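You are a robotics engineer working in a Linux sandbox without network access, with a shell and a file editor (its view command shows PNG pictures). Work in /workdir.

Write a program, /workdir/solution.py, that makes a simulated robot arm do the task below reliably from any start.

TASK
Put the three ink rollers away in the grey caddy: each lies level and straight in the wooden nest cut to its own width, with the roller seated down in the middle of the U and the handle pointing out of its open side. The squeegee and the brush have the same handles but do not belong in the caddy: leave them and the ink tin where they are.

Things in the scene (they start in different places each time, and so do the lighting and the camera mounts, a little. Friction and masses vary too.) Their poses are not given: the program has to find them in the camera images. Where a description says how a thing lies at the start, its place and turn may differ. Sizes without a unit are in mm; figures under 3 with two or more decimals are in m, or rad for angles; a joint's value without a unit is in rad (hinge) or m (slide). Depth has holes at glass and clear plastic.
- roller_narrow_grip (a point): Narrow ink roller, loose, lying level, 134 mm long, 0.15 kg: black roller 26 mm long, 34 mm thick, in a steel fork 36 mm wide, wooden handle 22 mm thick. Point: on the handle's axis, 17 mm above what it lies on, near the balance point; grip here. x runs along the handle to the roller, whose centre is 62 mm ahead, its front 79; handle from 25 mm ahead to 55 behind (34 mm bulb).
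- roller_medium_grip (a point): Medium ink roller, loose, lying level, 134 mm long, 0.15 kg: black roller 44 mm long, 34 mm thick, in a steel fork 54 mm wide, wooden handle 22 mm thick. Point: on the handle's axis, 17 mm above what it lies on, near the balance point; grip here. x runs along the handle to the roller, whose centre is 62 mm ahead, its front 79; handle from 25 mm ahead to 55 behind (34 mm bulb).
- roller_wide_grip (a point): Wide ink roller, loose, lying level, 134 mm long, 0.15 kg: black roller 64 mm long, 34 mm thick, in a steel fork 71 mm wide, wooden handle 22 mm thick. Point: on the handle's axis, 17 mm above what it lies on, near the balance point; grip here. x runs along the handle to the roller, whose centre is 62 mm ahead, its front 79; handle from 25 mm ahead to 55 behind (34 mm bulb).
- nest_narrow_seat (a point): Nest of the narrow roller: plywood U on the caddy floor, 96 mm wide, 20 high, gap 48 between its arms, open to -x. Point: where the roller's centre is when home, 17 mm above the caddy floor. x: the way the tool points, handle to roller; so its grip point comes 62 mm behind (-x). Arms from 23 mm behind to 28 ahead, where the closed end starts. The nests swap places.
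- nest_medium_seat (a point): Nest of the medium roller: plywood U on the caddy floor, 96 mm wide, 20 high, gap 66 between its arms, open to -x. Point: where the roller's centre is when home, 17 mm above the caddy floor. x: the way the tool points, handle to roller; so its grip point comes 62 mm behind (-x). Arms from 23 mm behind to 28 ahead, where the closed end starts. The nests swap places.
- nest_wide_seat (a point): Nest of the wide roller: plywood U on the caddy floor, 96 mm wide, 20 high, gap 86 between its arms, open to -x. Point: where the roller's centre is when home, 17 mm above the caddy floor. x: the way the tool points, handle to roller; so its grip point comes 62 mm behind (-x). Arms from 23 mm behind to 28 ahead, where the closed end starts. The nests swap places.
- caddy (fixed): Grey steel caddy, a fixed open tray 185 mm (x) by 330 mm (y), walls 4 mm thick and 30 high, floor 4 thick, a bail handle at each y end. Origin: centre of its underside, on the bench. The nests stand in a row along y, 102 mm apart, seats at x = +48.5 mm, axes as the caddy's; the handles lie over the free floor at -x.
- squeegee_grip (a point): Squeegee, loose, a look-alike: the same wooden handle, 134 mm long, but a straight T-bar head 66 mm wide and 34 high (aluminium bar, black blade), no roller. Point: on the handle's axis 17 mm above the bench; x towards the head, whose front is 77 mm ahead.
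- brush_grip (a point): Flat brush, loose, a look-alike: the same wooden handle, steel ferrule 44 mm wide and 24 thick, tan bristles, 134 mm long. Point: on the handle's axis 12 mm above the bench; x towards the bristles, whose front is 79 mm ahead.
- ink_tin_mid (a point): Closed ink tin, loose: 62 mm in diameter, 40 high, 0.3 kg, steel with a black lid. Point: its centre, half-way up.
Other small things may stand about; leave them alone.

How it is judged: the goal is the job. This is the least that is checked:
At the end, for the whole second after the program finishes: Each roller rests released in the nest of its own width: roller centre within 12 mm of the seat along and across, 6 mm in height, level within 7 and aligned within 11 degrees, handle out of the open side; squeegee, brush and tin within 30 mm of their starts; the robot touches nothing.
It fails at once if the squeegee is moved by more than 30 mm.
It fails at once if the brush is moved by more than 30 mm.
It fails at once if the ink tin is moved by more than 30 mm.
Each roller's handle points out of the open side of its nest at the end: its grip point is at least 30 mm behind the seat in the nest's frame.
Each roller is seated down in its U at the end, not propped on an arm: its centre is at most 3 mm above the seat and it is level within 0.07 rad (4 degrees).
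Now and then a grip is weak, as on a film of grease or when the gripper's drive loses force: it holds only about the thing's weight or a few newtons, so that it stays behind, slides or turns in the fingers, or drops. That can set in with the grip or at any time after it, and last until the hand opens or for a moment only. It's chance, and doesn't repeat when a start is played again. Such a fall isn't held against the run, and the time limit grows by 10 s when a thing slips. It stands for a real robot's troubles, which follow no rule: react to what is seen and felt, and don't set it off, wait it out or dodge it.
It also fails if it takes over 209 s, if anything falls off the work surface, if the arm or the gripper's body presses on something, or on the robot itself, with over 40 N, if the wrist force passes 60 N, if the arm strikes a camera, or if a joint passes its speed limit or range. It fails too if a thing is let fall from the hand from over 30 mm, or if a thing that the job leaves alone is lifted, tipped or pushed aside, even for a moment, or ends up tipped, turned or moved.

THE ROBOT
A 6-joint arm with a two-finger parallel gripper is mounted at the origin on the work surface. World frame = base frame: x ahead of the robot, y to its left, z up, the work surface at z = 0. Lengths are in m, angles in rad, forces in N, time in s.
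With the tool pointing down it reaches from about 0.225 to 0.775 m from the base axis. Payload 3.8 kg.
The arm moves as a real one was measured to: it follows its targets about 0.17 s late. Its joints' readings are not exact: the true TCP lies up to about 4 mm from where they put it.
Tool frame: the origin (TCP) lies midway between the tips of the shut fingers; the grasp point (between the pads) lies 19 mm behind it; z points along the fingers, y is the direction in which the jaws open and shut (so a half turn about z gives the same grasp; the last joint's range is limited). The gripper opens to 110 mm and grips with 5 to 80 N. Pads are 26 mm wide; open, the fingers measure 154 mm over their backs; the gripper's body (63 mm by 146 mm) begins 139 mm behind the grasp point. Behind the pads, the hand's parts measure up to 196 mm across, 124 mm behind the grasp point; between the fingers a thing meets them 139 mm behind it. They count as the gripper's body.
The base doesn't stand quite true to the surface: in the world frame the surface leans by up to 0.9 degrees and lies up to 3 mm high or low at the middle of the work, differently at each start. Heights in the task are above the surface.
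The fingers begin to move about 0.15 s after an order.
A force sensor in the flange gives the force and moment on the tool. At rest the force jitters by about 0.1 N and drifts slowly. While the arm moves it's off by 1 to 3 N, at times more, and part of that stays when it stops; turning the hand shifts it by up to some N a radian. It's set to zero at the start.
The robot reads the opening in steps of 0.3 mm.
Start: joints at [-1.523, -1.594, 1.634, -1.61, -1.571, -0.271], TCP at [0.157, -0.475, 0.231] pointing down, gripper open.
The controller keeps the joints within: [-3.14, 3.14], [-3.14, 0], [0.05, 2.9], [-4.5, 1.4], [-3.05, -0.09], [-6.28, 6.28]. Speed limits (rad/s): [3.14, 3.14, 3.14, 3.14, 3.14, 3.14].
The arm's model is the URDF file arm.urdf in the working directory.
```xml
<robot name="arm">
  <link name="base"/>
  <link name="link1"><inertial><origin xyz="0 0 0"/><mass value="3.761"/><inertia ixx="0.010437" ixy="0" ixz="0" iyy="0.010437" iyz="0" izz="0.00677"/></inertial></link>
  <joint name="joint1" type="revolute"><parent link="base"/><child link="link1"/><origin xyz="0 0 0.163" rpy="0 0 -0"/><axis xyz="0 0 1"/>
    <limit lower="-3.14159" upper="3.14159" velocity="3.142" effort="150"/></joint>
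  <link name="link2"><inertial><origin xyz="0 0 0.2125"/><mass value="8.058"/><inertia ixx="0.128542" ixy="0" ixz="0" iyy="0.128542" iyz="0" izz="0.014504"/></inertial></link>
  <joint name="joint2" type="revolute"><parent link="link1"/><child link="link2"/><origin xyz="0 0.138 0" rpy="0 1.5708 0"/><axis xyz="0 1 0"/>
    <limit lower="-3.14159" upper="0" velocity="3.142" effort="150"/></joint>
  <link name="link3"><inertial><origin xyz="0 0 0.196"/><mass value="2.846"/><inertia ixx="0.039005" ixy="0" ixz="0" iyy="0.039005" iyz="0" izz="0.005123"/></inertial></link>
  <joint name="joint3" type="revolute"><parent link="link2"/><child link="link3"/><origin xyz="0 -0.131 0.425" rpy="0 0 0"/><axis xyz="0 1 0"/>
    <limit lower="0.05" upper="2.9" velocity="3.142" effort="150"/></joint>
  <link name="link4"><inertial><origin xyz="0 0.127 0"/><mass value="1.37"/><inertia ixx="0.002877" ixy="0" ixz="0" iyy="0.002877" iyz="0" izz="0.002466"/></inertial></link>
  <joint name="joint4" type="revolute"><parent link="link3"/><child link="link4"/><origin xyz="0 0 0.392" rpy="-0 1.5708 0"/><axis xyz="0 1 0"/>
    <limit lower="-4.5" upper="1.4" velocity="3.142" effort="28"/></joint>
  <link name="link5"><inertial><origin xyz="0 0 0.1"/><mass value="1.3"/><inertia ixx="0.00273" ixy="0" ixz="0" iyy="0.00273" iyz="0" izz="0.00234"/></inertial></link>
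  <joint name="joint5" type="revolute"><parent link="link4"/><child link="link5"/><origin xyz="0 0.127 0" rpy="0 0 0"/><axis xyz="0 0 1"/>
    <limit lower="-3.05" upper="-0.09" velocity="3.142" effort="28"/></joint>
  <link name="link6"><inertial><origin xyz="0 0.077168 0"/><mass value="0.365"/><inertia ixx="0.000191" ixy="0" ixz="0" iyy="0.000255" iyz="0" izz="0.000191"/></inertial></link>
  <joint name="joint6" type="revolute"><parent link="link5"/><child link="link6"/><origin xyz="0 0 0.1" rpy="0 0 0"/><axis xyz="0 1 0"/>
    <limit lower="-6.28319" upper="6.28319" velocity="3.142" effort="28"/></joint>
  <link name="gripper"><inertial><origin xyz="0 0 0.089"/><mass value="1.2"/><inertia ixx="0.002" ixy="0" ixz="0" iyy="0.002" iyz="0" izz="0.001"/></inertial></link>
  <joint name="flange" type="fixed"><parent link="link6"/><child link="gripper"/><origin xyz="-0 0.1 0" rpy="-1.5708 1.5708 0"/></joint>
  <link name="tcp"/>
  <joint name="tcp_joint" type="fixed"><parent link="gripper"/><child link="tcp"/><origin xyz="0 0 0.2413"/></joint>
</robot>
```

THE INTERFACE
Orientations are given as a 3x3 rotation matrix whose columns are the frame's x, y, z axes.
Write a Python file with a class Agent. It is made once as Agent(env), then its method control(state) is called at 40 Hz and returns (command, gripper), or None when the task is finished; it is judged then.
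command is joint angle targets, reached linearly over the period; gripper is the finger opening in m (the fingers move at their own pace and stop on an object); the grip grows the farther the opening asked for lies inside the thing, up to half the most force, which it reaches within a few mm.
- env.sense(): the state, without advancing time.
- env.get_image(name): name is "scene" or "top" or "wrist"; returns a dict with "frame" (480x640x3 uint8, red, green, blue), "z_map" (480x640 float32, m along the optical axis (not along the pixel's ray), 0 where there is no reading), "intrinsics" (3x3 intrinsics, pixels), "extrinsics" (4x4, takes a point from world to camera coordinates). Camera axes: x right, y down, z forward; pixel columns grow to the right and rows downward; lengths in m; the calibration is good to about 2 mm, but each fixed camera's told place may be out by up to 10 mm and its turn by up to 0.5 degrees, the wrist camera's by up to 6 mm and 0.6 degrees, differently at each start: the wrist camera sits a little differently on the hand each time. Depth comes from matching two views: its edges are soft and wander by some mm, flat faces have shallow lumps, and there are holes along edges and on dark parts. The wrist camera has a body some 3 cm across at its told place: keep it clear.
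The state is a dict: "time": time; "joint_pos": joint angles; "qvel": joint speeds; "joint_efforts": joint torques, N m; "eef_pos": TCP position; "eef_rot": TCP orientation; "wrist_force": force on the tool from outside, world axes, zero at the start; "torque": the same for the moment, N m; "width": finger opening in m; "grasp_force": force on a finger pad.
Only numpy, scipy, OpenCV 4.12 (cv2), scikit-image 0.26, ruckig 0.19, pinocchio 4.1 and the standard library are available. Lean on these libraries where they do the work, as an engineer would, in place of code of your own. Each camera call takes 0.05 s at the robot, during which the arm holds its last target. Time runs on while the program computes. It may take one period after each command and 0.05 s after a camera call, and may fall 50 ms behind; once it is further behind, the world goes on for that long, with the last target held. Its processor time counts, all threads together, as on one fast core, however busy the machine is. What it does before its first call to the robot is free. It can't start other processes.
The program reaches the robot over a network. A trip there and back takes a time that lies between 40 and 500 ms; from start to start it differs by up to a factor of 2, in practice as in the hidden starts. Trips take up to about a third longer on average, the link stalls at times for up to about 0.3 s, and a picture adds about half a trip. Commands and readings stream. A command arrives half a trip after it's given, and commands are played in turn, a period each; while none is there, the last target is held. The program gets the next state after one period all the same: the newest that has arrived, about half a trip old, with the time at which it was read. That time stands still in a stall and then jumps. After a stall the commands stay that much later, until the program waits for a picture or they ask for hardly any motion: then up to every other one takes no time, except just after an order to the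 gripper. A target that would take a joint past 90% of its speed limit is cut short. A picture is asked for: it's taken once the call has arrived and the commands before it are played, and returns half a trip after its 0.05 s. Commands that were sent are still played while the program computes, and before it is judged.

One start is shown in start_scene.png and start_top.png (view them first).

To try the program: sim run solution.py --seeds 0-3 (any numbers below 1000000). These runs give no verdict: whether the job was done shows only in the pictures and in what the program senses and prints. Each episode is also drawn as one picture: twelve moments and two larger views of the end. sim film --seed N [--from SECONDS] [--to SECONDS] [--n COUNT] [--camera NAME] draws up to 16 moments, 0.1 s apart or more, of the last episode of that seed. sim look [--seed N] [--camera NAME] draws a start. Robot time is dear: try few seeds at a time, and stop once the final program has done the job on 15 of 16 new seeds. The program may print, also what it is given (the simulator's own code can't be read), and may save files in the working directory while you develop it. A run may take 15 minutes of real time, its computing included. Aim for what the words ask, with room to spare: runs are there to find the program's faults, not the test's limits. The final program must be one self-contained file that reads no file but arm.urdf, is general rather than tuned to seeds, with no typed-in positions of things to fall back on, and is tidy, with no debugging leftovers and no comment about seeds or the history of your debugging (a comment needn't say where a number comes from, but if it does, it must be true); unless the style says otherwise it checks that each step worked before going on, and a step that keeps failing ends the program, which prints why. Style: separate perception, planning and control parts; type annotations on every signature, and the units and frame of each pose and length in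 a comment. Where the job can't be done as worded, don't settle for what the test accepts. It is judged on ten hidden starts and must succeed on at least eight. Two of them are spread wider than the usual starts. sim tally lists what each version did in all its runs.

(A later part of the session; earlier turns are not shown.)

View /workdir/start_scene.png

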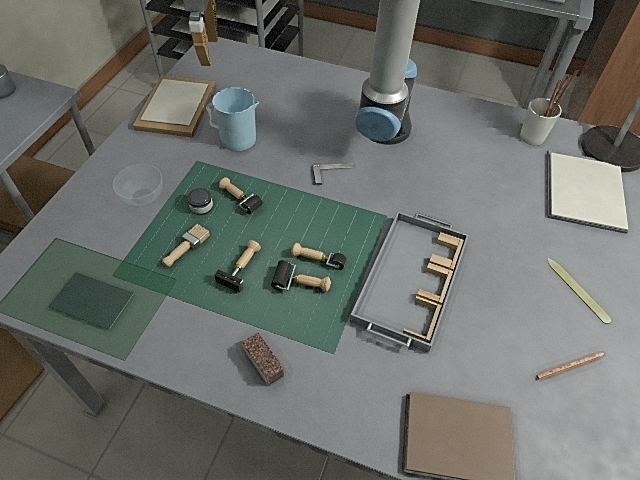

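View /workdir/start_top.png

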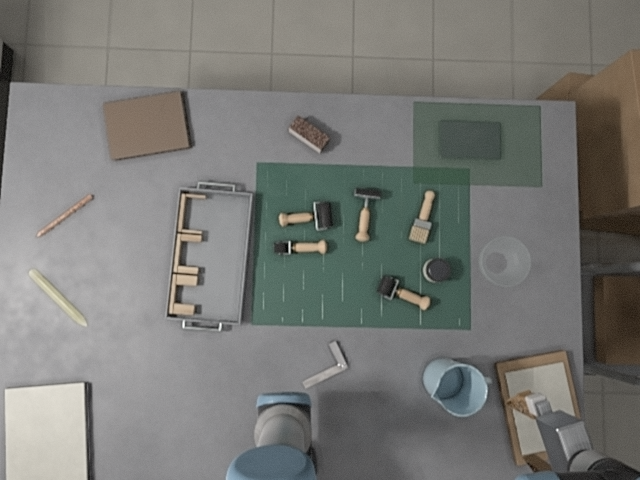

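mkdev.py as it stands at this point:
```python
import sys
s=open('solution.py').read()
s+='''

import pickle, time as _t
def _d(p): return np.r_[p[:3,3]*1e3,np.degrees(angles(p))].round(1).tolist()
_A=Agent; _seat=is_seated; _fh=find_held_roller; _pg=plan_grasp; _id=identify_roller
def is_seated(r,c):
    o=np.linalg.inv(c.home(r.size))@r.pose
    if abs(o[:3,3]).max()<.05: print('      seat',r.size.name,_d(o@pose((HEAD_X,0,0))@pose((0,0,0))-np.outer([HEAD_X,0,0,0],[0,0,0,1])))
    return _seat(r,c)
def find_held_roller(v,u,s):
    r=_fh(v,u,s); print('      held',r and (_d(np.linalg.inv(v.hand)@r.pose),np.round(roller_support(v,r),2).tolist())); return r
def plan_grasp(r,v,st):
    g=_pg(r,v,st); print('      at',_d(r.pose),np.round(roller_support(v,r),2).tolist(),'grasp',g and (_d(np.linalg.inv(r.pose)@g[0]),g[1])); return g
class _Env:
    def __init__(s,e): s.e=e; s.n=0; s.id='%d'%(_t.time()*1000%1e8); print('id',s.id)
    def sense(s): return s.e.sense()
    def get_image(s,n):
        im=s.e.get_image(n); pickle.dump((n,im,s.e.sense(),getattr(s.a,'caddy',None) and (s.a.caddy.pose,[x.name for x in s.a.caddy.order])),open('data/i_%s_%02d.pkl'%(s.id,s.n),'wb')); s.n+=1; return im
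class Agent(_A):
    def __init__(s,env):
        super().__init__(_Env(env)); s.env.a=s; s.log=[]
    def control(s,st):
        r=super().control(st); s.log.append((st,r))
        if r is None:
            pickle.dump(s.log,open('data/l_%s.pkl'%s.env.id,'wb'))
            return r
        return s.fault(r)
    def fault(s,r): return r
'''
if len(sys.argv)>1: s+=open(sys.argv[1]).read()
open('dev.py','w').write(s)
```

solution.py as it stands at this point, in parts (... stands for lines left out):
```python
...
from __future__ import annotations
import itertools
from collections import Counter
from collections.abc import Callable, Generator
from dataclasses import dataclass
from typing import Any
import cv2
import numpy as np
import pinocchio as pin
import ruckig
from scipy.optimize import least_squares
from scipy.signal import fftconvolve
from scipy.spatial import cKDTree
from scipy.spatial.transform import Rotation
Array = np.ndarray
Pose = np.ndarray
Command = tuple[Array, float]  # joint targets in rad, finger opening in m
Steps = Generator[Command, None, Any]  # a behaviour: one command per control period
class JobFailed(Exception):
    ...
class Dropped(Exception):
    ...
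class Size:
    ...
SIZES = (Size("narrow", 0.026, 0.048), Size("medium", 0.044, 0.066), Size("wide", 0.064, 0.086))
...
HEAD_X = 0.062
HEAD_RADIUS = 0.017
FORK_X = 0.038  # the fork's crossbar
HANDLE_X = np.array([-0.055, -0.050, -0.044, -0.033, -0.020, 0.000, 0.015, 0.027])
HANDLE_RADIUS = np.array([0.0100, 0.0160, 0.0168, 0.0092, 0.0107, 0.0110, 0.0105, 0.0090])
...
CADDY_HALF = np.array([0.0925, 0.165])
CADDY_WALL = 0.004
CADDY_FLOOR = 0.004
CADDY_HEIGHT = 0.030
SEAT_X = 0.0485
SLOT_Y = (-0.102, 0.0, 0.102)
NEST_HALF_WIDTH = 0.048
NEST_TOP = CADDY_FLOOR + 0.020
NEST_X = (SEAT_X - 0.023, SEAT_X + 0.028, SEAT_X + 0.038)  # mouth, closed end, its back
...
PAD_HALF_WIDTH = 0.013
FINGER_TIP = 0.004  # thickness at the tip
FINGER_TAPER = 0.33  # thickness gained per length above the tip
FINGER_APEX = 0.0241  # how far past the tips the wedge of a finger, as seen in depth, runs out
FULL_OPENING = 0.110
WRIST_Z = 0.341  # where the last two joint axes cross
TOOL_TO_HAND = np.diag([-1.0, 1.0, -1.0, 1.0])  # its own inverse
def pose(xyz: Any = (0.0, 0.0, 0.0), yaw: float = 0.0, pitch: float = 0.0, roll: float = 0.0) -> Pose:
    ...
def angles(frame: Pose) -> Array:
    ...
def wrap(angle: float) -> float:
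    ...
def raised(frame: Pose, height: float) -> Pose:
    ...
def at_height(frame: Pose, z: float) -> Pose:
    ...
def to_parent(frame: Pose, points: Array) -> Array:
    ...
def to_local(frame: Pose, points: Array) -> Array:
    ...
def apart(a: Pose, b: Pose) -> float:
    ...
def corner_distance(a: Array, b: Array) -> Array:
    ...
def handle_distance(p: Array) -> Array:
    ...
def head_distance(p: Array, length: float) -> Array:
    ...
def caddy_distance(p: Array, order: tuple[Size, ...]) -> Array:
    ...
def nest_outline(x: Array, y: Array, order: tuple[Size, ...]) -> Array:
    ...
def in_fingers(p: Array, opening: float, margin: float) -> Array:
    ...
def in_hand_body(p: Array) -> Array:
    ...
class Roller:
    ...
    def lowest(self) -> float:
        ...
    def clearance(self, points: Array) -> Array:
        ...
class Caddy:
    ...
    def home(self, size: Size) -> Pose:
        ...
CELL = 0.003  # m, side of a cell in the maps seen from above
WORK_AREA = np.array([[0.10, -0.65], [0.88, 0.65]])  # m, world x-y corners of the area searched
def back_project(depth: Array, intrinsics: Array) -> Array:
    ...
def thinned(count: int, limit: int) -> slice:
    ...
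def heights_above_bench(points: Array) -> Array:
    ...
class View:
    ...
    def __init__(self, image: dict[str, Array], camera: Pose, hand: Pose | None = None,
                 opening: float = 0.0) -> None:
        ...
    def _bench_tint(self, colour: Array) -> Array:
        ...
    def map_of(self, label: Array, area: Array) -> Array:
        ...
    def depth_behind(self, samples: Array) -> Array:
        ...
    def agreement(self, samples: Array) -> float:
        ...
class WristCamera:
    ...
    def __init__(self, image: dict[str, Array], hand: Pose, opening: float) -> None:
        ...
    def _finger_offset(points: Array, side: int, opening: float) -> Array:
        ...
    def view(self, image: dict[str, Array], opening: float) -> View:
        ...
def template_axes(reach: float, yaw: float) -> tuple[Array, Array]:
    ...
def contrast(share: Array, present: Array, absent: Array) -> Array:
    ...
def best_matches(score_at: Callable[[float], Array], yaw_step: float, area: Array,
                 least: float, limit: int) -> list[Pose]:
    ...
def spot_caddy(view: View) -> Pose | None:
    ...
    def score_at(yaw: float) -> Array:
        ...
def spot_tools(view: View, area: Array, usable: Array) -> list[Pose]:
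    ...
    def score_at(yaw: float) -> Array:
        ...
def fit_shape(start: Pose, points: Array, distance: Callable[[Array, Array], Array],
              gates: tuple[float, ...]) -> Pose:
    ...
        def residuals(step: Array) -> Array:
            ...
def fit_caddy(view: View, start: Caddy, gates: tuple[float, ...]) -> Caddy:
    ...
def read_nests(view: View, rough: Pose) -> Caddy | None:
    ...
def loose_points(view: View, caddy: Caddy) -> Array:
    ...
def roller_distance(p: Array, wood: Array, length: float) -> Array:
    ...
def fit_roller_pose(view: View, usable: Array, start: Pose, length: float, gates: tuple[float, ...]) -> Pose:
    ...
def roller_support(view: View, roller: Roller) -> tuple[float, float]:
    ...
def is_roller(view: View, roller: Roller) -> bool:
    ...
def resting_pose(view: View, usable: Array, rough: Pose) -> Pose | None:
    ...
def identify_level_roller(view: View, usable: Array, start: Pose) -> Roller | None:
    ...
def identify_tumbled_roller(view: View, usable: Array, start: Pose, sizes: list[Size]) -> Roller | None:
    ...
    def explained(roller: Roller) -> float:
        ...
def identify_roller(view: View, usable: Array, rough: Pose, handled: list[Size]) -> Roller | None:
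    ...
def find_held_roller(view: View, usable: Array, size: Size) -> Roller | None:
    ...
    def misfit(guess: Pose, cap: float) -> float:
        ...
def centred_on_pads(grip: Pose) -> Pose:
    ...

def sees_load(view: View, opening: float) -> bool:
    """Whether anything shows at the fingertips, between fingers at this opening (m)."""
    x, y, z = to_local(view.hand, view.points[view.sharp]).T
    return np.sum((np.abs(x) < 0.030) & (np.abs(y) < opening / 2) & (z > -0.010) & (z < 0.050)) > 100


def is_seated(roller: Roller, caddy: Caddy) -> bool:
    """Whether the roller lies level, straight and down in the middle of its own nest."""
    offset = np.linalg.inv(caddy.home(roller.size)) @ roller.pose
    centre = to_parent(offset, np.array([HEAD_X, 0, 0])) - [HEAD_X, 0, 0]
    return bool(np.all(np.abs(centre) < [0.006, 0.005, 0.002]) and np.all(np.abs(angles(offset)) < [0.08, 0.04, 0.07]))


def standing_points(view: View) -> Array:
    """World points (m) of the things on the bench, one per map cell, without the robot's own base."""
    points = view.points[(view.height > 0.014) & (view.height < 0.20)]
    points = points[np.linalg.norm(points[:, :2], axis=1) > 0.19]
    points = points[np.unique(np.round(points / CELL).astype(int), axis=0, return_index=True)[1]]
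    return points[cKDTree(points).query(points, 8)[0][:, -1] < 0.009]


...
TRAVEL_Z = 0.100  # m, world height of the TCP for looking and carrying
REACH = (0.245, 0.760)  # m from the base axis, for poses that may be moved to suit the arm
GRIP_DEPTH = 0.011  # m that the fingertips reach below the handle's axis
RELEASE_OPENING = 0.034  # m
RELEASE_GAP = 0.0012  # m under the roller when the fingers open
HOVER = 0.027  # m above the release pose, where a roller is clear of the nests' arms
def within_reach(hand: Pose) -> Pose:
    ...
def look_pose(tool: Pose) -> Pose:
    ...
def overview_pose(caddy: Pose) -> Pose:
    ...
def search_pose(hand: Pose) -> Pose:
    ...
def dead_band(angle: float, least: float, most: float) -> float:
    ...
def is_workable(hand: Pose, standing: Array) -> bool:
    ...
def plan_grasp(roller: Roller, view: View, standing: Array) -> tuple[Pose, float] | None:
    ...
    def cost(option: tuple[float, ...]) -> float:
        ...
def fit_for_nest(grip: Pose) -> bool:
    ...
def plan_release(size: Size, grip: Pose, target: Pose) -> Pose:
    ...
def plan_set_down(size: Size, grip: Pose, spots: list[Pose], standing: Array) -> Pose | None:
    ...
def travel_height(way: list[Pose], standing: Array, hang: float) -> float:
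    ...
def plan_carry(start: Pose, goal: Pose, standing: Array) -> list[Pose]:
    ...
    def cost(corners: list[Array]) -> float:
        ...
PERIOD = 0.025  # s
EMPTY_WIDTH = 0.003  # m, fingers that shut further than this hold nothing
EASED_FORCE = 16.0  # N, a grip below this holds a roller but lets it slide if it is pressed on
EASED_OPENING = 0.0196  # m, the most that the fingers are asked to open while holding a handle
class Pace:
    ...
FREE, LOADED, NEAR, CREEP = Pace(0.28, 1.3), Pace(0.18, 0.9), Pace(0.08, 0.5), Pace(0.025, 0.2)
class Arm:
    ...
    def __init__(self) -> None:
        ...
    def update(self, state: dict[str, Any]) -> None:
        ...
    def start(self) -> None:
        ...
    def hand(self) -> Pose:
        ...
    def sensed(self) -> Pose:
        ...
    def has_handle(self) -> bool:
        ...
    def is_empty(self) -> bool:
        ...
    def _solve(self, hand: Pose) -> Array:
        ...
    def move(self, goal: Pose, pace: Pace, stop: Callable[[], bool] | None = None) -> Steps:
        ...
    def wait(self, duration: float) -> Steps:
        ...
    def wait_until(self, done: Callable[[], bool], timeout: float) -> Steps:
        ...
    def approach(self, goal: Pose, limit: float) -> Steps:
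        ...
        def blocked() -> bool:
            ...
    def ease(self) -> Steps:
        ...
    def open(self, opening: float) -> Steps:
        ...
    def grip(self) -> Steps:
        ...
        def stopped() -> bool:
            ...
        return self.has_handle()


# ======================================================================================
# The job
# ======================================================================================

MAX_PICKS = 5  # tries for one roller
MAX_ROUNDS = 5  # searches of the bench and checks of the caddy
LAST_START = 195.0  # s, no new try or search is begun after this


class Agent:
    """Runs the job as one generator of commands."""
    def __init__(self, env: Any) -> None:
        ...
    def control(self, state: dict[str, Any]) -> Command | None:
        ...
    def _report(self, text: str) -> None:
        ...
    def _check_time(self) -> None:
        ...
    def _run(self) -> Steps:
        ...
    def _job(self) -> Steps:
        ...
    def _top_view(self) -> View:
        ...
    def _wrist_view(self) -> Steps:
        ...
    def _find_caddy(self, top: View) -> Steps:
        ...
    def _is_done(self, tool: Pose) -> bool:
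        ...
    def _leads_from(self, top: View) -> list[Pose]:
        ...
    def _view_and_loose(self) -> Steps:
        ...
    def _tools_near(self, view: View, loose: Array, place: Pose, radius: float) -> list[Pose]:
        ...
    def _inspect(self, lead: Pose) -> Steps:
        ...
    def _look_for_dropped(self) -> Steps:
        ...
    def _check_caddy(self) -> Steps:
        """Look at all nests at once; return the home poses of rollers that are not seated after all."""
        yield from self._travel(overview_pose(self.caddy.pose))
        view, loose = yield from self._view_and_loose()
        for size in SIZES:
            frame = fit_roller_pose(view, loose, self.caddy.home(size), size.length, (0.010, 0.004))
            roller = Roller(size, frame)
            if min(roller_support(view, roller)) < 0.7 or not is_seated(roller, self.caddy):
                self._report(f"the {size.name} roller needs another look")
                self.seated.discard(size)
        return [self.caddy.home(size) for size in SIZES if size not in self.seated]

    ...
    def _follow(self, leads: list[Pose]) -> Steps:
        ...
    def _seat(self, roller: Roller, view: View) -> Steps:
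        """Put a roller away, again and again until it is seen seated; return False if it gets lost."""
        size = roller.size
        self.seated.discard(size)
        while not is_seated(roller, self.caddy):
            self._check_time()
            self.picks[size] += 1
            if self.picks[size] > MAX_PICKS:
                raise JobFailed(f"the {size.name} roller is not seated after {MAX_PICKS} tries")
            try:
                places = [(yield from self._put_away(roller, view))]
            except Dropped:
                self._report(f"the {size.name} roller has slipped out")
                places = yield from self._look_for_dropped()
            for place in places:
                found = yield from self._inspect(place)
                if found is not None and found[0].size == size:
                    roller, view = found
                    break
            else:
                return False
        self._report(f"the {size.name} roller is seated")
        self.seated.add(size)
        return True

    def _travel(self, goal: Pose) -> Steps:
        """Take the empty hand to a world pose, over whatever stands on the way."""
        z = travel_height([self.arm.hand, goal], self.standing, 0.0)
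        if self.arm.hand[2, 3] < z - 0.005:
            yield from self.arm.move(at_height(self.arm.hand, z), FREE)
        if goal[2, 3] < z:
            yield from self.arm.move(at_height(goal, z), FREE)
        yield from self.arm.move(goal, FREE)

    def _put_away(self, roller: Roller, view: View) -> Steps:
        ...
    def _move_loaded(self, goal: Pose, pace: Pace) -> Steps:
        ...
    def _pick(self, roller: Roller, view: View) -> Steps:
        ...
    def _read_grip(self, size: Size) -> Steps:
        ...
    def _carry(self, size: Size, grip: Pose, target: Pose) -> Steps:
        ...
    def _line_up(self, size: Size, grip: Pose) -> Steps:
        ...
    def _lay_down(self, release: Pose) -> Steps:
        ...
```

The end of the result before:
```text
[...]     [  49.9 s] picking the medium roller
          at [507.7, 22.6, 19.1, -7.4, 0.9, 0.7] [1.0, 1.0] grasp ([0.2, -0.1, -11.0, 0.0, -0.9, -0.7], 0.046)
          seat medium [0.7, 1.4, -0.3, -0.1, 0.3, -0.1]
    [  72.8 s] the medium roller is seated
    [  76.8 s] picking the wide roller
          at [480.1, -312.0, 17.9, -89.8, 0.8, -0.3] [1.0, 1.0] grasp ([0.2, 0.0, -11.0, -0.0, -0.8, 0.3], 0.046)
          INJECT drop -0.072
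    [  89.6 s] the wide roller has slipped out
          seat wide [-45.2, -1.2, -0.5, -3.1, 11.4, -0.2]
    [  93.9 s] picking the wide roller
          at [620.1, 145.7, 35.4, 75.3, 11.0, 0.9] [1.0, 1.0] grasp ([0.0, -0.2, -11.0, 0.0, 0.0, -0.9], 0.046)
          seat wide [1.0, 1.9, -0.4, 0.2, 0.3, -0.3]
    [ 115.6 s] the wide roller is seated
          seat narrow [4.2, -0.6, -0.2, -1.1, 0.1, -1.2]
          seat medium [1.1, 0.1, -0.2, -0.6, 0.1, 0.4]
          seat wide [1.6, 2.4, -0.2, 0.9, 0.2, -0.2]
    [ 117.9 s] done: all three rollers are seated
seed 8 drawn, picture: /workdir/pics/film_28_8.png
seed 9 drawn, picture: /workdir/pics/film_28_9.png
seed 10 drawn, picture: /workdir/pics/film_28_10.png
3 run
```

```bash
cd /workdir; python3 - <<'E'
s=open('/workdir/solution.py').read()
def rep(a,b):
    global s
    assert s.count(a)==1,(s.count(a),a)
    s=s.replace(a,b)
rep('''def is_seated(roller: Roller, caddy: Caddy) -> bool:
    """Whether the roller lies level, straight and down in the middle of its own nest."""''','''def is_seated(roller: Roller, caddy: Caddy, slack: float) -> bool:
    """Whether the roller lies level, straight and down in its own nest, within slack (m) of the middle."""''')
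rep("< [0.006, 0.005, 0.002])","< [slack, slack, 0.002])")
rep("not is_seated(roller, self.caddy):\n            self._check","not is_seated(roller, self.caddy, CENTRED if self.picks[size] < 3 else SEAT_LIMIT):\n            self._check")
rep("or not is_seated(roller, self.caddy):","or not is_seated(roller, self.caddy, SEAT_LIMIT):")
rep("MAX_PICKS = 5","CENTRED = 0.004  # m off its seat beyond which a roller is laid in again\nSEAT_LIMIT = 0.006  # m, allowed after several tries and in the coarser view of the whole caddy\nMAX_PICKS = 5")
rep("axis=1) > 0.19]","axis=1) > 0.23]")
rep('''        """Take the empty hand to a world pose, over whatever stands on the way."""
''','''        """Take the empty hand to a world pose, staying above whatever stands on the way or beside it."""
        goal = at_height(goal, max(goal[2, 3], travel_height([goal, goal], self.standing, 0.0)))
''')
open('/workdir/solution.py','w').write(s)
E
sed -i 's/def is_seated(r,c):/def is_seated(r,c,k):/; s/return _seat(r,c)/return _seat(r,c,k)/' mkdev.py; awk 'length>120{print FILENAME": "FNR}' solution.py; sed -n '/^# Planning/,$p' solution.py
```

```text
# Planning
# ======================================================================================

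TRAVEL_Z = 0.100  # m, world height of the TCP for looking and carrying
REACH = (0.245, 0.760)  # m from the base axis, for poses that may be moved to suit the arm
GRIP_DEPTH = 0.011  # m that the fingertips reach below the handle's axis
RELEASE_OPENING = 0.034  # m
RELEASE_GAP = 0.0012  # m under the roller when the fingers open
HOVER = 0.027  # m above the release pose, where a roller is clear of the nests' arms


def within_reach(hand: Pose) -> Pose:
    """The hand pose moved towards or away from the base axis until it is easy to reach."""
    result, radius = hand.copy(), np.linalg.norm(hand[:2, 3])
    result[:2, 3] *= np.clip(radius, *REACH) / radius
    return result


def look_pose(tool: Pose) -> Pose:
    """Hand pose from which the wrist camera sees a whole tool between the open fingers."""
    return within_reach(pose((*tool[:2, 3], TRAVEL_Z + 0.01), angles(tool)[0]) @ pose((-0.020, 0, 0)))


def overview_pose(caddy: Pose) -> Pose:
    """Hand pose from which the wrist camera sees the whole caddy beyond the fingertips."""
    return within_reach(pose((*caddy[:2, 3], 0.19), angles(caddy)[0]) @ pose((-0.060, 0.010, 0)))


def search_pose(hand: Pose) -> Pose:
    """Upright hand pose for a wide view of the bench under a world hand pose."""
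    return within_reach(pose((*hand[:2, 3], 0.22), angles(hand)[0]))


def dead_band(angle: float, least: float, most: float) -> float:
    """The angle (rad) limited to +-most, or zero if it is smaller than least."""
    return 0.0 if abs(angle) < least else float(np.clip(angle, -most, most))


def is_workable(hand: Pose, standing: Array) -> bool:
    """Whether a leaning hand pose is in the arm's reach and its body clear of these world points (m)."""
    radius = np.linalg.norm(to_parent(hand, np.array([0, 0, WRIST_Z]))[:2])
    nearest = REACH[0] + 0.14 * np.arccos(min(hand[2, 2], 1.0))  # any nearer, the wrist folds onto the arm
    return nearest < radius < 0.79 and not in_hand_body(to_local(hand, standing)).any()


def plan_grasp(roller: Roller, view: View, standing: Array) -> tuple[Pose, float] | None:
    """Hand pose and opening (m) nearest to the ideal grip at which the hand meets nothing.

    Ideally the hand is square to the roller, at its grip point, deep and well open.
    """
    local = to_local(roller.pose, view.points)
    points = view.points[view.sharp & (np.linalg.norm(local, axis=1) < 0.07) & (handle_distance(local) > 0.005)]
    yaw, pitch, roll = angles(roller.pose)
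    pitches = {dead_band(pitch, 0.07, 0.45), dead_band(pitch / 2, 0.07, 0.25), 0.0}
    rolls = {dead_band(roll, 0.10, 0.45), -0.45, -0.3, -0.15, 0.0, 0.15, 0.3, 0.45}
    options = itertools.product((0.0, -0.007, 0.007, -0.014, 0.014, -0.021), (GRIP_DEPTH, 0.008, 0.006),
                                (0.046, 0.038, 0.030), pitches, rolls)

    def cost(option: tuple[float, ...]) -> float:
        slide, depth, opening, hand_pitch, hand_roll = option
        skew = abs(pitch - hand_pitch) + abs(wrap(2 * (roll - hand_roll))) / 2
        return abs(slide) - 2 * depth - 0.5 * opening + 0.12 * skew

    for slide, depth, opening, *lean in sorted(options, key=cost):
        hand = pose(to_parent(roller.pose, np.array([slide, 0, 0])), yaw, *lean) @ pose((0, 0, -depth))
        free = in_fingers(to_local(hand, points), opening, 0.002).sum() < 5
        if free and (not any(lean) or is_workable(hand, standing)):
            return hand, opening
    return None


def fit_for_nest(grip: Pose) -> bool:
    """Whether a roller held like this (roller in the hand frame) can be laid in its nest."""
    _, pitch, roll = np.abs(angles(grip))
    return bool(pitch < 0.35 and roll < 0.25 and -0.017 < grip[0, 3] < 0.030)


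def plan_release(size: Size, grip: Pose, target: Pose) -> Pose:
    """Hand pose that brings a roller (grip: roller in the hand frame) down at a level world pose.

    The hand leans to undo a tilt in the grip as far as it can, and stops where the roller or a
    fingertip is about to touch.
    """
    yaw, pitch, roll = angles(target @ np.linalg.inv(grip))
    hand = pose((0, 0, 0), yaw, np.clip(pitch, -0.7, 0.7), dead_band(roll, 0.05, 0.75))
    centre = np.array([HEAD_X, 0, 0])
    hand[:3, 3] = to_parent(target, centre) - to_parent(hand @ grip, centre)
    tips = np.array([(x * PAD_HALF_WIDTH, y * (RELEASE_OPENING / 2 + FINGER_TIP), 0) for x in (-1, 1) for y in (-1, 1)])
    roller_gap = Roller(size, hand @ grip).lowest() - Roller(size, target).lowest()
    tip_gap = to_local(target, to_parent(hand, tips))[:, 2].min() + HEAD_RADIUS
    return raised(hand, max(RELEASE_GAP - roller_gap, 0.0025 - tip_gap))


def plan_set_down(size: Size, grip: Pose, spots: list[Pose], standing: Array) -> Pose | None:
    """The first of these free world poses, or one end for end, where the roller can be laid down."""
    middle = (HANDLE_X[0] + HEAD_X + HEAD_RADIUS) / 2
    targets = spots + [spot @ pose((2 * middle, 0, 0), np.pi) for spot in spots]
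    return next((target for target in targets if np.all(Roller(size, target).clearance(standing) > 0.008)
                 and is_workable(plan_release(size, grip, target), standing)), None)


def travel_height(way: list[Pose], standing: Array, hang: float) -> float:
    """World height (m) at which the TCP, and what hangs (m) under it, clears the things along a way."""
    line = np.concatenate([np.linspace(a[:2, 3], b[:2, 3], 30) for a, b in itertools.pairwise(way)])
    near = cKDTree(line).query(standing[:, :2])[0] < 0.10
    return max(TRAVEL_Z, float(standing[near, 2].max(initial=0)) + hang + 0.025)


def plan_carry(start: Pose, goal: Pose, standing: Array) -> list[Pose]:
    """Hand poses from start to goal, by a detour if that keeps the load from passing over things."""
    things = cKDTree(standing[:, :2])
    a, b = start[:2, 3], goal[:2, 3]
    yaw, turn = angles(start)[0], wrap(angles(goal)[0] - angles(start)[0])

    def cost(corners: list[Array]) -> float:
        total = 0.0
        for p, q in itertools.pairwise(corners):
            line = np.linspace(p, q, 25)
            radius = np.linalg.norm(line[1:], axis=1)
            if len(corners) > 2 and (radius.min() < 0.28 or radius.max() > REACH[1]):
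                return np.inf
            over = np.clip(1 - things.query(line)[0] / 0.075, 0, 1)
            total += np.linalg.norm(q - p) * (1 + 8 * over.mean())
        return total

    vias = [(a + b) / 2 + offset for offset in np.mgrid[-0.24:0.25:0.04, -0.24:0.25:0.04].reshape(2, -1).T]
    via = min(vias, key=lambda v: cost([a, v, b]))
    if cost([a, via, b]) + 0.12 >= cost([a, b]):
        return [start, goal]
    share = np.linalg.norm(via - a) / (np.linalg.norm(via - a) + np.linalg.norm(b - via))
    return [start, pose((*via, start[2, 3]), yaw + share * turn), goal]


# ======================================================================================
# Control
# ======================================================================================

PERIOD = 0.025  # s
EMPTY_WIDTH = 0.003  # m, fingers that shut further than this hold nothing
EASED_FORCE = 16.0  # N, a grip below this holds a roller but lets it slide if it is pressed on
EASED_OPENING = 0.0196  # m, the most that the fingers are asked to open while holding a handle


@dataclass(frozen=True)
class Pace:
    speed: float  # m/s
    turn: float  # rad/s


FREE, LOADED, NEAR, CREEP = Pace(0.28, 1.3), Pace(0.18, 0.9), Pace(0.08, 0.5), Pace(0.025, 0.2)


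class Arm:
    """Smooth straight-line motion of the hand, and the fingers."""

    def __init__(self) -> None:
        self.model = pin.buildModelFromUrdf("arm.urdf")
        self.data = self.model.createData()
        self.tcp = self.model.getFrameId("tcp")
        self.state: dict[str, Any] = {}  # newest readings
        self.joints = np.zeros(6)  # rad, as last commanded
        self.place = np.zeros(6)  # commanded hand: world x, y, z (m), unwrapped yaw, pitch, roll (rad)
        self.opening = FULL_OPENING  # m, as last commanded
        self.last_held = np.eye(4)  # world pose of the hand when it last had a handle in its grip
        self.last_width = EASED_OPENING  # m, the opening read at that time

    def update(self, state: dict[str, Any]) -> None:
        """Take in new readings."""
        self.state = state
        if self.opening == 0 and self.has_handle():
            self.last_held, self.last_width = self.sensed, state["width"]

    def start(self) -> None:
        """Take the present readings as the commanded pose."""
        self.joints = np.array(self.state["joint_pos"])
        self.place = np.r_[self.sensed[:3, 3], angles(self.sensed)]

    @property
    def hand(self) -> Pose:
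        """World pose of the hand as last commanded."""
        return pose(self.place[:3], *self.place[3:])

    @property
    def sensed(self) -> Pose:
        """World pose of the hand as last read."""
        tool = pose(self.state["eef_pos"])
        tool[:3, :3] = self.state["eef_rot"]
        return tool @ TOOL_TO_HAND

    def has_handle(self) -> bool:
        """Whether the fingers stand as far apart as a handle is thick."""
        return 0.015 < self.state["width"] < 0.025

    def is_empty(self) -> bool:
        """Whether the fingers have shut on nothing."""
        return self.state["width"] < EMPTY_WIDTH

    def _solve(self, hand: Pose) -> Array:
        """Joint angles (rad) for a world hand pose close to the commanded one."""
        goal, joints = hand @ TOOL_TO_HAND, self.joints.copy()
        for _ in range(10):
            jacobian = pin.computeFrameJacobian(self.model, self.data, joints, self.tcp, pin.LOCAL_WORLD_ALIGNED)
            now = pin.updateFramePlacement(self.model, self.data, self.tcp)
            error = np.r_[goal[:3, 3] - now.translation, pin.log3(goal[:3, :3] @ now.rotation.T)]
            if np.linalg.norm(error) < 1e-6:
                if np.all((joints > self.model.lowerPositionLimit) & (joints < self.model.upperPositionLimit)):
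                    return joints
                break
            joints += np.linalg.solve(jacobian, error)
        raise JobFailed(f"the hand cannot reach {hand[:3, 3].round(3)}")

    def move(self, goal: Pose, pace: Pace, stop: Callable[[], bool] | None = None) -> Steps:
        """Move the hand to a world pose; brake and return False as soon as stop() holds."""
        yaw, pitch, roll = angles(goal)
        yaw = self.place[3] + wrap(yaw - self.place[3])
        twist = yaw - np.arctan2(goal[1, 3], goal[0, 3])
        if abs(twist) > 2 * np.pi - 0.9:  # go the other way round, to spare the last joint's range
            yaw -= np.sign(twist) * 2 * np.pi
        start, travel = self.place, np.r_[goal[:3, 3], yaw, pitch, roll] - self.place
        duration = max(np.linalg.norm(travel[:3]) / pace.speed, abs(travel[3]) / pace.turn,
                       2 * np.linalg.norm(travel[4:]) / pace.turn, 0.02)

        planner, request, result = ruckig.Ruckig(1, PERIOD), ruckig.InputParameter(1), ruckig.OutputParameter(1)
        request.current_position, request.target_position = [0.0], [duration]
        request.max_velocity, request.max_acceleration, request.max_jerk = [1.0], [3.0], [20.0]
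        moving = completed = True
        while moving:
            if completed and stop is not None and stop():
                completed = False
                request.control_interface = ruckig.ControlInterface.Velocity
                request.max_acceleration, request.max_jerk = [6.0], [60.0]
            moving = planner.update(request, result) == ruckig.Result.Working
            result.pass_to_input(request)
            self.place = start + travel * min(result.new_position[0] / duration, 1.0)
            self.joints = self._solve(self.hand)
            yield self.joints, self.opening
        return completed

    def wait(self, duration: float) -> Steps:
        """Hold still for a duration (s)."""
        for _ in range(round(duration / PERIOD)):
            yield self.joints, self.opening

    def wait_until(self, done: Callable[[], bool], timeout: float) -> Steps:
        """Hold still until done() holds or the timeout (s) passes; return whether it held."""
        for _ in range(round(timeout / PERIOD)):
            if done():
                return True
            yield self.joints, self.opening
        return done()

    def approach(self, goal: Pose, limit: float) -> Steps:
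        """Come down to a world pose, slowly at the end; return False if a force over limit (N) resists."""
        base = self.state["wrist_force"][2]

        def blocked() -> bool:
            return self.state["wrist_force"][2] - base > limit

        short = goal.copy()
        back = self.hand[:3, 3] - goal[:3, 3]
        short[:3, 3] += back * min(1.0, 0.012 / np.linalg.norm(back))
        for stage, pace in ((short, NEAR), (goal, CREEP)):
            if not (yield from self.move(stage, pace, blocked)):
                yield from self.wait(1.0)  # the sensor is only true at rest
                if blocked() or not (yield from self.move(stage, CREEP, blocked)):
                    return False
        yield from self.wait(0.1)
        return True

    def ease(self) -> Steps:
        """Lighten the grip, so that the arm cannot press hard on a roller that has slid or dropped."""
        for extra in (0.0007, 0.0012, 0.0018):
            self.opening = min(self.last_width + extra, EASED_OPENING)
            yield from self.wait(0.4)
            if (yield from self.wait_until(lambda: self.state["grasp_force"] < EASED_FORCE, 0.9)):
                return

    def open(self, opening: float) -> Steps:
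        """Set the fingers to an opening (m); return whether they got there."""
        self.opening = opening
        return (yield from self.wait_until(lambda: abs(self.state["width"] - opening) < 0.002, 3.0))

    def grip(self) -> Steps:
        """Shut the fingers; return whether they stopped on something as thick as a handle."""
        before, self.opening = self.state["width"], 0.0
        history: list[tuple[float, float]] = []

        def stopped() -> bool:
            time, width = self.state["time"], self.state["width"]
            history.append((time, width))
            earlier = [w for t, w in history if t < time - 0.2]
            return bool(earlier) and width < before - 0.004 and earlier[-1] - width < 0.0005

        yield from self.wait_until(stopped, 3.5)
        return self.has_handle()


# ======================================================================================
# The job
# ======================================================================================

CENTRED = 0.004  # m off its seat beyond which a roller is laid in again
SEAT_LIMIT = 0.006  # m, allowed after several tries and in the coarser view of the whole caddy
MAX_PICKS = 5  # tries for one roller
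MAX_ROUNDS = 5  # searches of the bench and checks of the caddy
LAST_START = 195.0  # s, no new try or search is begun after this


class Agent:
    """Runs the job as one generator of commands."""

    def __init__(self, env: Any) -> None:
        cv2.setNumThreads(1)
        self.env = env
        self.arm = Arm()
        self.camera: WristCamera
        self.caddy: Caddy
        self.parked: Pose  # hand pose that leaves the top camera a free view
        self.standing = np.zeros((0, 3))  # m, world points of the things on the bench
        self.top_shift = np.zeros(3)  # m, from where the top camera sees things to where they are
        self.seated: set[Size] = set()
        self.picks: Counter[Size] = Counter()
        self.free_spots: dict[Size, Pose] = {}  # world pose at which each roller first lay
        self.steps = self._run()

    def control(self, state: dict[str, Any]) -> Command | None:
        self.arm.update(state)
        return next(self.steps, None)

    def _report(self, text: str) -> None:
        print(f"[{self.arm.state['time']:6.1f} s] {text}")

    def _check_time(self) -> None:
        if self.arm.state["time"] > LAST_START:
            raise JobFailed("no time is left for another try")

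    def _run(self) -> Steps:
        self.arm.start()
        try:
            yield from self._job()
            self._report("done: all three rollers are seated")
        except JobFailed as failure:
            self._report(f"giving up: {failure}")

    def _job(self) -> Steps:
        self.parked = self.arm.hand
        self.camera = WristCamera(self.env.get_image("wrist"), self.parked, self.arm.state["width"])
        top = self._top_view()
        yield from self._find_caddy(top)
        leads = self._leads_from(top)
        for _ in range(MAX_ROUNDS):
            yield from self._follow(leads)
            if len(self.seated) < len(SIZES):
                self._check_time()
                self._report("searching the bench again")
                yield from self._travel(self.parked)
                yield from self.arm.wait(0.3)
                leads = self._leads_from(self._top_view())
                continue
            leads = yield from self._check_caddy()
            if not leads:
                return
        missing = ", ".join(size.name for size in SIZES if size not in self.seated)
        raise JobFailed(f"could not find or seat these rollers: {missing}")

    # ---- looking -------------------------------------------------------------------------

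    def _top_view(self) -> View:
        image = self.env.get_image("top")
        return View(image, pose(self.top_shift) @ np.linalg.inv(image["extrinsics"]))

    def _wrist_view(self) -> Steps:
        """Let the arm come to rest and return what the wrist camera sees."""
        yield from self.arm.wait(0.35)
        image = self.env.get_image("wrist")
        self.arm.update(self.env.sense())
        return self.camera.view(image, self.arm.state["width"])

    def _find_caddy(self, top: View) -> Steps:
        """Locate the caddy and read its nests; it also shows how far the top camera is out."""
        self.standing = standing_points(top)
        rough = spot_caddy(top)
        if rough is None:
            raise JobFailed("the top camera shows no caddy")
        for dx, dy in ((0, 0), (0.012, 0.012), (-0.012, -0.012), (0.012, -0.012), (-0.012, 0.012)):
            guess = rough @ pose((dx, dy, 0))
            yield from self._travel(overview_pose(guess))
            caddy = read_nests((yield from self._wrist_view()), guess)
            if caddy is not None:
                self.caddy = caddy
                self.top_shift[:2] = caddy.pose[:2, 3] - rough[:2, 3]
                top.points += self.top_shift
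                self._report("nests: " + ", ".join(size.name for size in caddy.order))
                return
        raise JobFailed("the nests in the caddy cannot be made out")

    def _is_done(self, tool: Pose) -> bool:
        """Whether a rough world pose is that of a roller known to be seated."""
        return any(apart(tool, self.caddy.home(size)) < 0.02 for size in self.seated)

    def _leads_from(self, top: View) -> list[Pose]:
        """Rough world poses to inspect: the likely rollers, nearest the caddy first, then the rest."""
        self.standing = standing_points(top)
        leads = [lead for lead in spot_tools(top, WORK_AREA, top.height < 0.10)
                 if np.linalg.norm(lead[:2, 3]) < 0.82 and not self._is_done(lead)]
        likely = len(SIZES) - len(self.seated)
        return sorted(leads[:likely], key=lambda lead: apart(lead, self.caddy.pose)) + leads[likely:likely + 2]

    def _view_and_loose(self) -> Steps:
        """Return a wrist view and its loose points; over the caddy, refresh the caddy's pose too."""
        view = yield from self._wrist_view()
        if np.all(np.abs(to_local(self.caddy.pose, view.hand[:3, 3])[:2]) < CADDY_HALF - 0.02):
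            self.caddy = fit_caddy(view, self.caddy, (0.004, 0.002))
        return view, loose_points(view, self.caddy)

    def _tools_near(self, view: View, loose: Array, place: Pose, radius: float) -> list[Pose]:
        """Rough world poses of the tools within a radius (m) of a place, seated rollers left out."""
        area = place[:2, 3] + np.array([[-1], [1]]) * (radius + 0.10)
        return [tool for tool in spot_tools(view, area, loose)
                if apart(tool, place) < radius and not self._is_done(tool)]

    def _inspect(self, lead: Pose) -> Steps:
        """Look closely near a rough world pose; return the roller there and the view, or None."""
        self.arm.opening = FULL_OPENING
        handled = [size for size in self.picks if size not in self.seated]
        refused = 0
        for _ in range(4):
            yield from self._travel(look_pose(lead))
            yield from self.arm.open(FULL_OPENING)
            view, loose = yield from self._view_and_loose()
            tools = self._tools_near(view, loose, lead, 0.07)
            if not tools:
                break
            tool = next((t for t in tools if apart(t, lead) < 0.03), tools[0])
            if apart(tool, lead) < 0.03 and abs(wrap(angles(tool)[0] - angles(lead)[0])) < 0.5:
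                roller = identify_roller(view, loose, tool, handled)
                if roller is None:
                    refused += 1
                    if refused == 2:
                        break
                elif roller.size in handled and apart(roller.pose, lead) > 0.008:
                    tool = roller.pose  # it may still be rolling: wait until two looks agree
                else:
                    return roller, view
            lead = tool
        return None

    def _look_for_dropped(self) -> Steps:
        """Return rough world poses of the tools lying nearest to where the hand lost its hold."""
        place, self.arm.opening = self.arm.last_held, FULL_OPENING
        yield from self._travel(search_pose(place))
        view, loose = yield from self._view_and_loose()
        return sorted(self._tools_near(view, loose, place, 0.15)[:3], key=lambda tool: apart(tool, place))

    def _check_caddy(self) -> Steps:
        """Look at all nests at once; return the home poses of rollers that are not seated after all."""
        yield from self._travel(overview_pose(self.caddy.pose))
        view, loose = yield from self._view_and_loose()
        for size in SIZES:
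            frame = fit_roller_pose(view, loose, self.caddy.home(size), size.length, (0.010, 0.004))
            roller = Roller(size, frame)
            if min(roller_support(view, roller)) < 0.7 or not is_seated(roller, self.caddy, SEAT_LIMIT):
                self._report(f"the {size.name} roller needs another look")
                self.seated.discard(size)
        return [self.caddy.home(size) for size in SIZES if size not in self.seated]

    # ---- handling ------------------------------------------------------------------------

    def _follow(self, leads: list[Pose]) -> Steps:
        """Inspect the leads and put away the rollers found, until all are seated or one goes missing."""
        for lead in leads:
            found = yield from self._inspect(lead)
            if found is None:
                self._report("no roller here")
            elif not (yield from self._seat(*found)) or len(self.seated) == len(SIZES):
                return

    def _seat(self, roller: Roller, view: View) -> Steps:
        """Put a roller away, again and again until it is seen seated; return False if it gets lost."""
        size = roller.size
        self.seated.discard(size)
        while not is_seated(roller, self.caddy, CENTRED if self.picks[size] < 3 else SEAT_LIMIT):
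            self._check_time()
            self.picks[size] += 1
            if self.picks[size] > MAX_PICKS:
                raise JobFailed(f"the {size.name} roller is not seated after {MAX_PICKS} tries")
            try:
                places = [(yield from self._put_away(roller, view))]
            except Dropped:
                self._report(f"the {size.name} roller has slipped out")
                places = yield from self._look_for_dropped()
            for place in places:
                found = yield from self._inspect(place)
                if found is not None and found[0].size == size:
                    roller, view = found
                    break
            else:
                return False
        self._report(f"the {size.name} roller is seated")
        self.seated.add(size)
        return True

    def _travel(self, goal: Pose) -> Steps:
        """Take the empty hand to a world pose, staying above whatever stands on the way or beside it."""
        goal = at_height(goal, max(goal[2, 3], travel_height([goal, goal], self.standing, 0.0)))
        z = travel_height([self.arm.hand, goal], self.standing, 0.0)
        if self.arm.hand[2, 3] < z - 0.005:
            yield from self.arm.move(at_height(self.arm.hand, z), FREE)
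        if goal[2, 3] < z:
            yield from self.arm.move(at_height(goal, z), FREE)
        yield from self.arm.move(goal, FREE)

    def _put_away(self, roller: Roller, view: View) -> Steps:
        """One try at taking a roller to its nest; return the rough world pose where it was left."""
        size, target = roller.size, self.caddy.home(roller.size)
        self._report(f"picking the {size.name} roller")
        self.free_spots.setdefault(size, roller.pose)
        self.standing = self.standing[roller.clearance(self.standing) > 0.02]
        if not (yield from self._pick(roller, view)):
            return roller.pose
        yield from self._move_loaded(at_height(self.arm.hand, TRAVEL_Z), NEAR)
        grip = yield from self._read_grip(size)
        if fit_for_nest(grip):
            grip = yield from self._carry(size, grip, target)
        if fit_for_nest(grip):
            grip = yield from self._line_up(size, grip)
        if not fit_for_nest(grip):
            self._report(f"the {size.name} roller sits askew in the fingers: laying it down to grip it anew")
            spots = sorted(self.free_spots.values(), key=lambda spot: apart(spot, self.arm.hand))
            target = plan_set_down(size, grip, spots, self.standing)
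            if target is None:
                raise JobFailed(f"no free place to lay the {size.name} roller down")
            grip = yield from self._carry(size, grip, target)
        yield from self._lay_down(plan_release(size, grip, target))
        return target

    def _move_loaded(self, goal: Pose, pace: Pace) -> Steps:
        """Move to a world pose with a roller in the hand."""
        if not (yield from self.arm.move(goal, pace, self.arm.is_empty)):
            raise Dropped

    def _pick(self, roller: Roller, view: View) -> Steps:
        """Shut the fingers on the handle; on failure withdraw them and return False."""
        grasp = plan_grasp(roller, view, self.standing)
        if grasp is None:
            self._report("no room for the fingers at the handle")
            return False
        hand, self.arm.opening = grasp
        above = hand @ pose((0, 0, 0.055))
        yield from self.arm.move(above, LOADED)
        yield from self.arm.open(grasp[1])
        if (yield from self.arm.approach(hand, 8.0)):
            if (yield from self.arm.grip()):
                return True
            yield from self.arm.open(grasp[1])
        self._report("the fingers did not get hold of the handle")
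        yield from self.arm.move(above, NEAR)
        return False

    def _read_grip(self, size: Size) -> Steps:
        """Return the held roller's pose in the hand frame."""
        for _ in range(3):
            view, loose = yield from self._view_and_loose()
            if self.arm.is_empty():
                raise Dropped
            roller = find_held_roller(view, loose, size)
            if roller is not None:
                return centred_on_pads(np.linalg.inv(view.hand) @ roller.pose)
        if sees_load(view, self.arm.state["width"]):
            raise JobFailed(f"cannot make out how the {size.name} roller sits in the fingers")
        raise Dropped

    def _carry(self, size: Size, grip: Pose, target: Pose) -> Steps:
        """Carry the roller to high above a world pose; return how it sits in the hand on arrival."""
        beside = np.max(np.abs(to_local(self.caddy.pose, self.standing)[:, :2]) - CADDY_HALF, axis=1) > 0.02
        way = plan_carry(self.arm.hand, plan_release(size, grip, target), self.standing[beside])
        hang = self.arm.hand[2, 3] - Roller(size, self.arm.hand @ grip).lowest()
        z = travel_height(way, self.standing, hang)
        for hand in way:
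            yield from self._move_loaded(at_height(hand, z), LOADED)
        return (yield from self._read_grip(size))

    def _line_up(self, size: Size, grip: Pose) -> Steps:
        """Hover just over the nest until roller and nest, seen together, agree; return the last grip."""
        for _ in range(3):
            hover = raised(plan_release(size, grip, self.caddy.home(size)), HOVER)
            yield from self._move_loaded(hover, NEAR)
            grip = yield from self._read_grip(size)
            wanted = raised(plan_release(size, grip, self.caddy.home(size)), HOVER)
            if not fit_for_nest(grip) or np.linalg.norm(wanted[:3, 3] - hover[:3, 3]) < 0.004:
                break
        return grip

    def _lay_down(self, release: Pose) -> Steps:
        """Lower the hand to a world pose, let go and rise clear."""
        yield from self._move_loaded(raised(release, HOVER), NEAR)
        yield from self.arm.ease()
        yield from self.arm.approach(release, 8.0)  # if stopped short, the roller rests on something already
        if not (yield from self.arm.open(RELEASE_OPENING)):
            raise JobFailed("the fingers do not open")
        yield from self.arm.move(self.arm.hand @ pose((0, 0, 0.065)), NEAR)
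```

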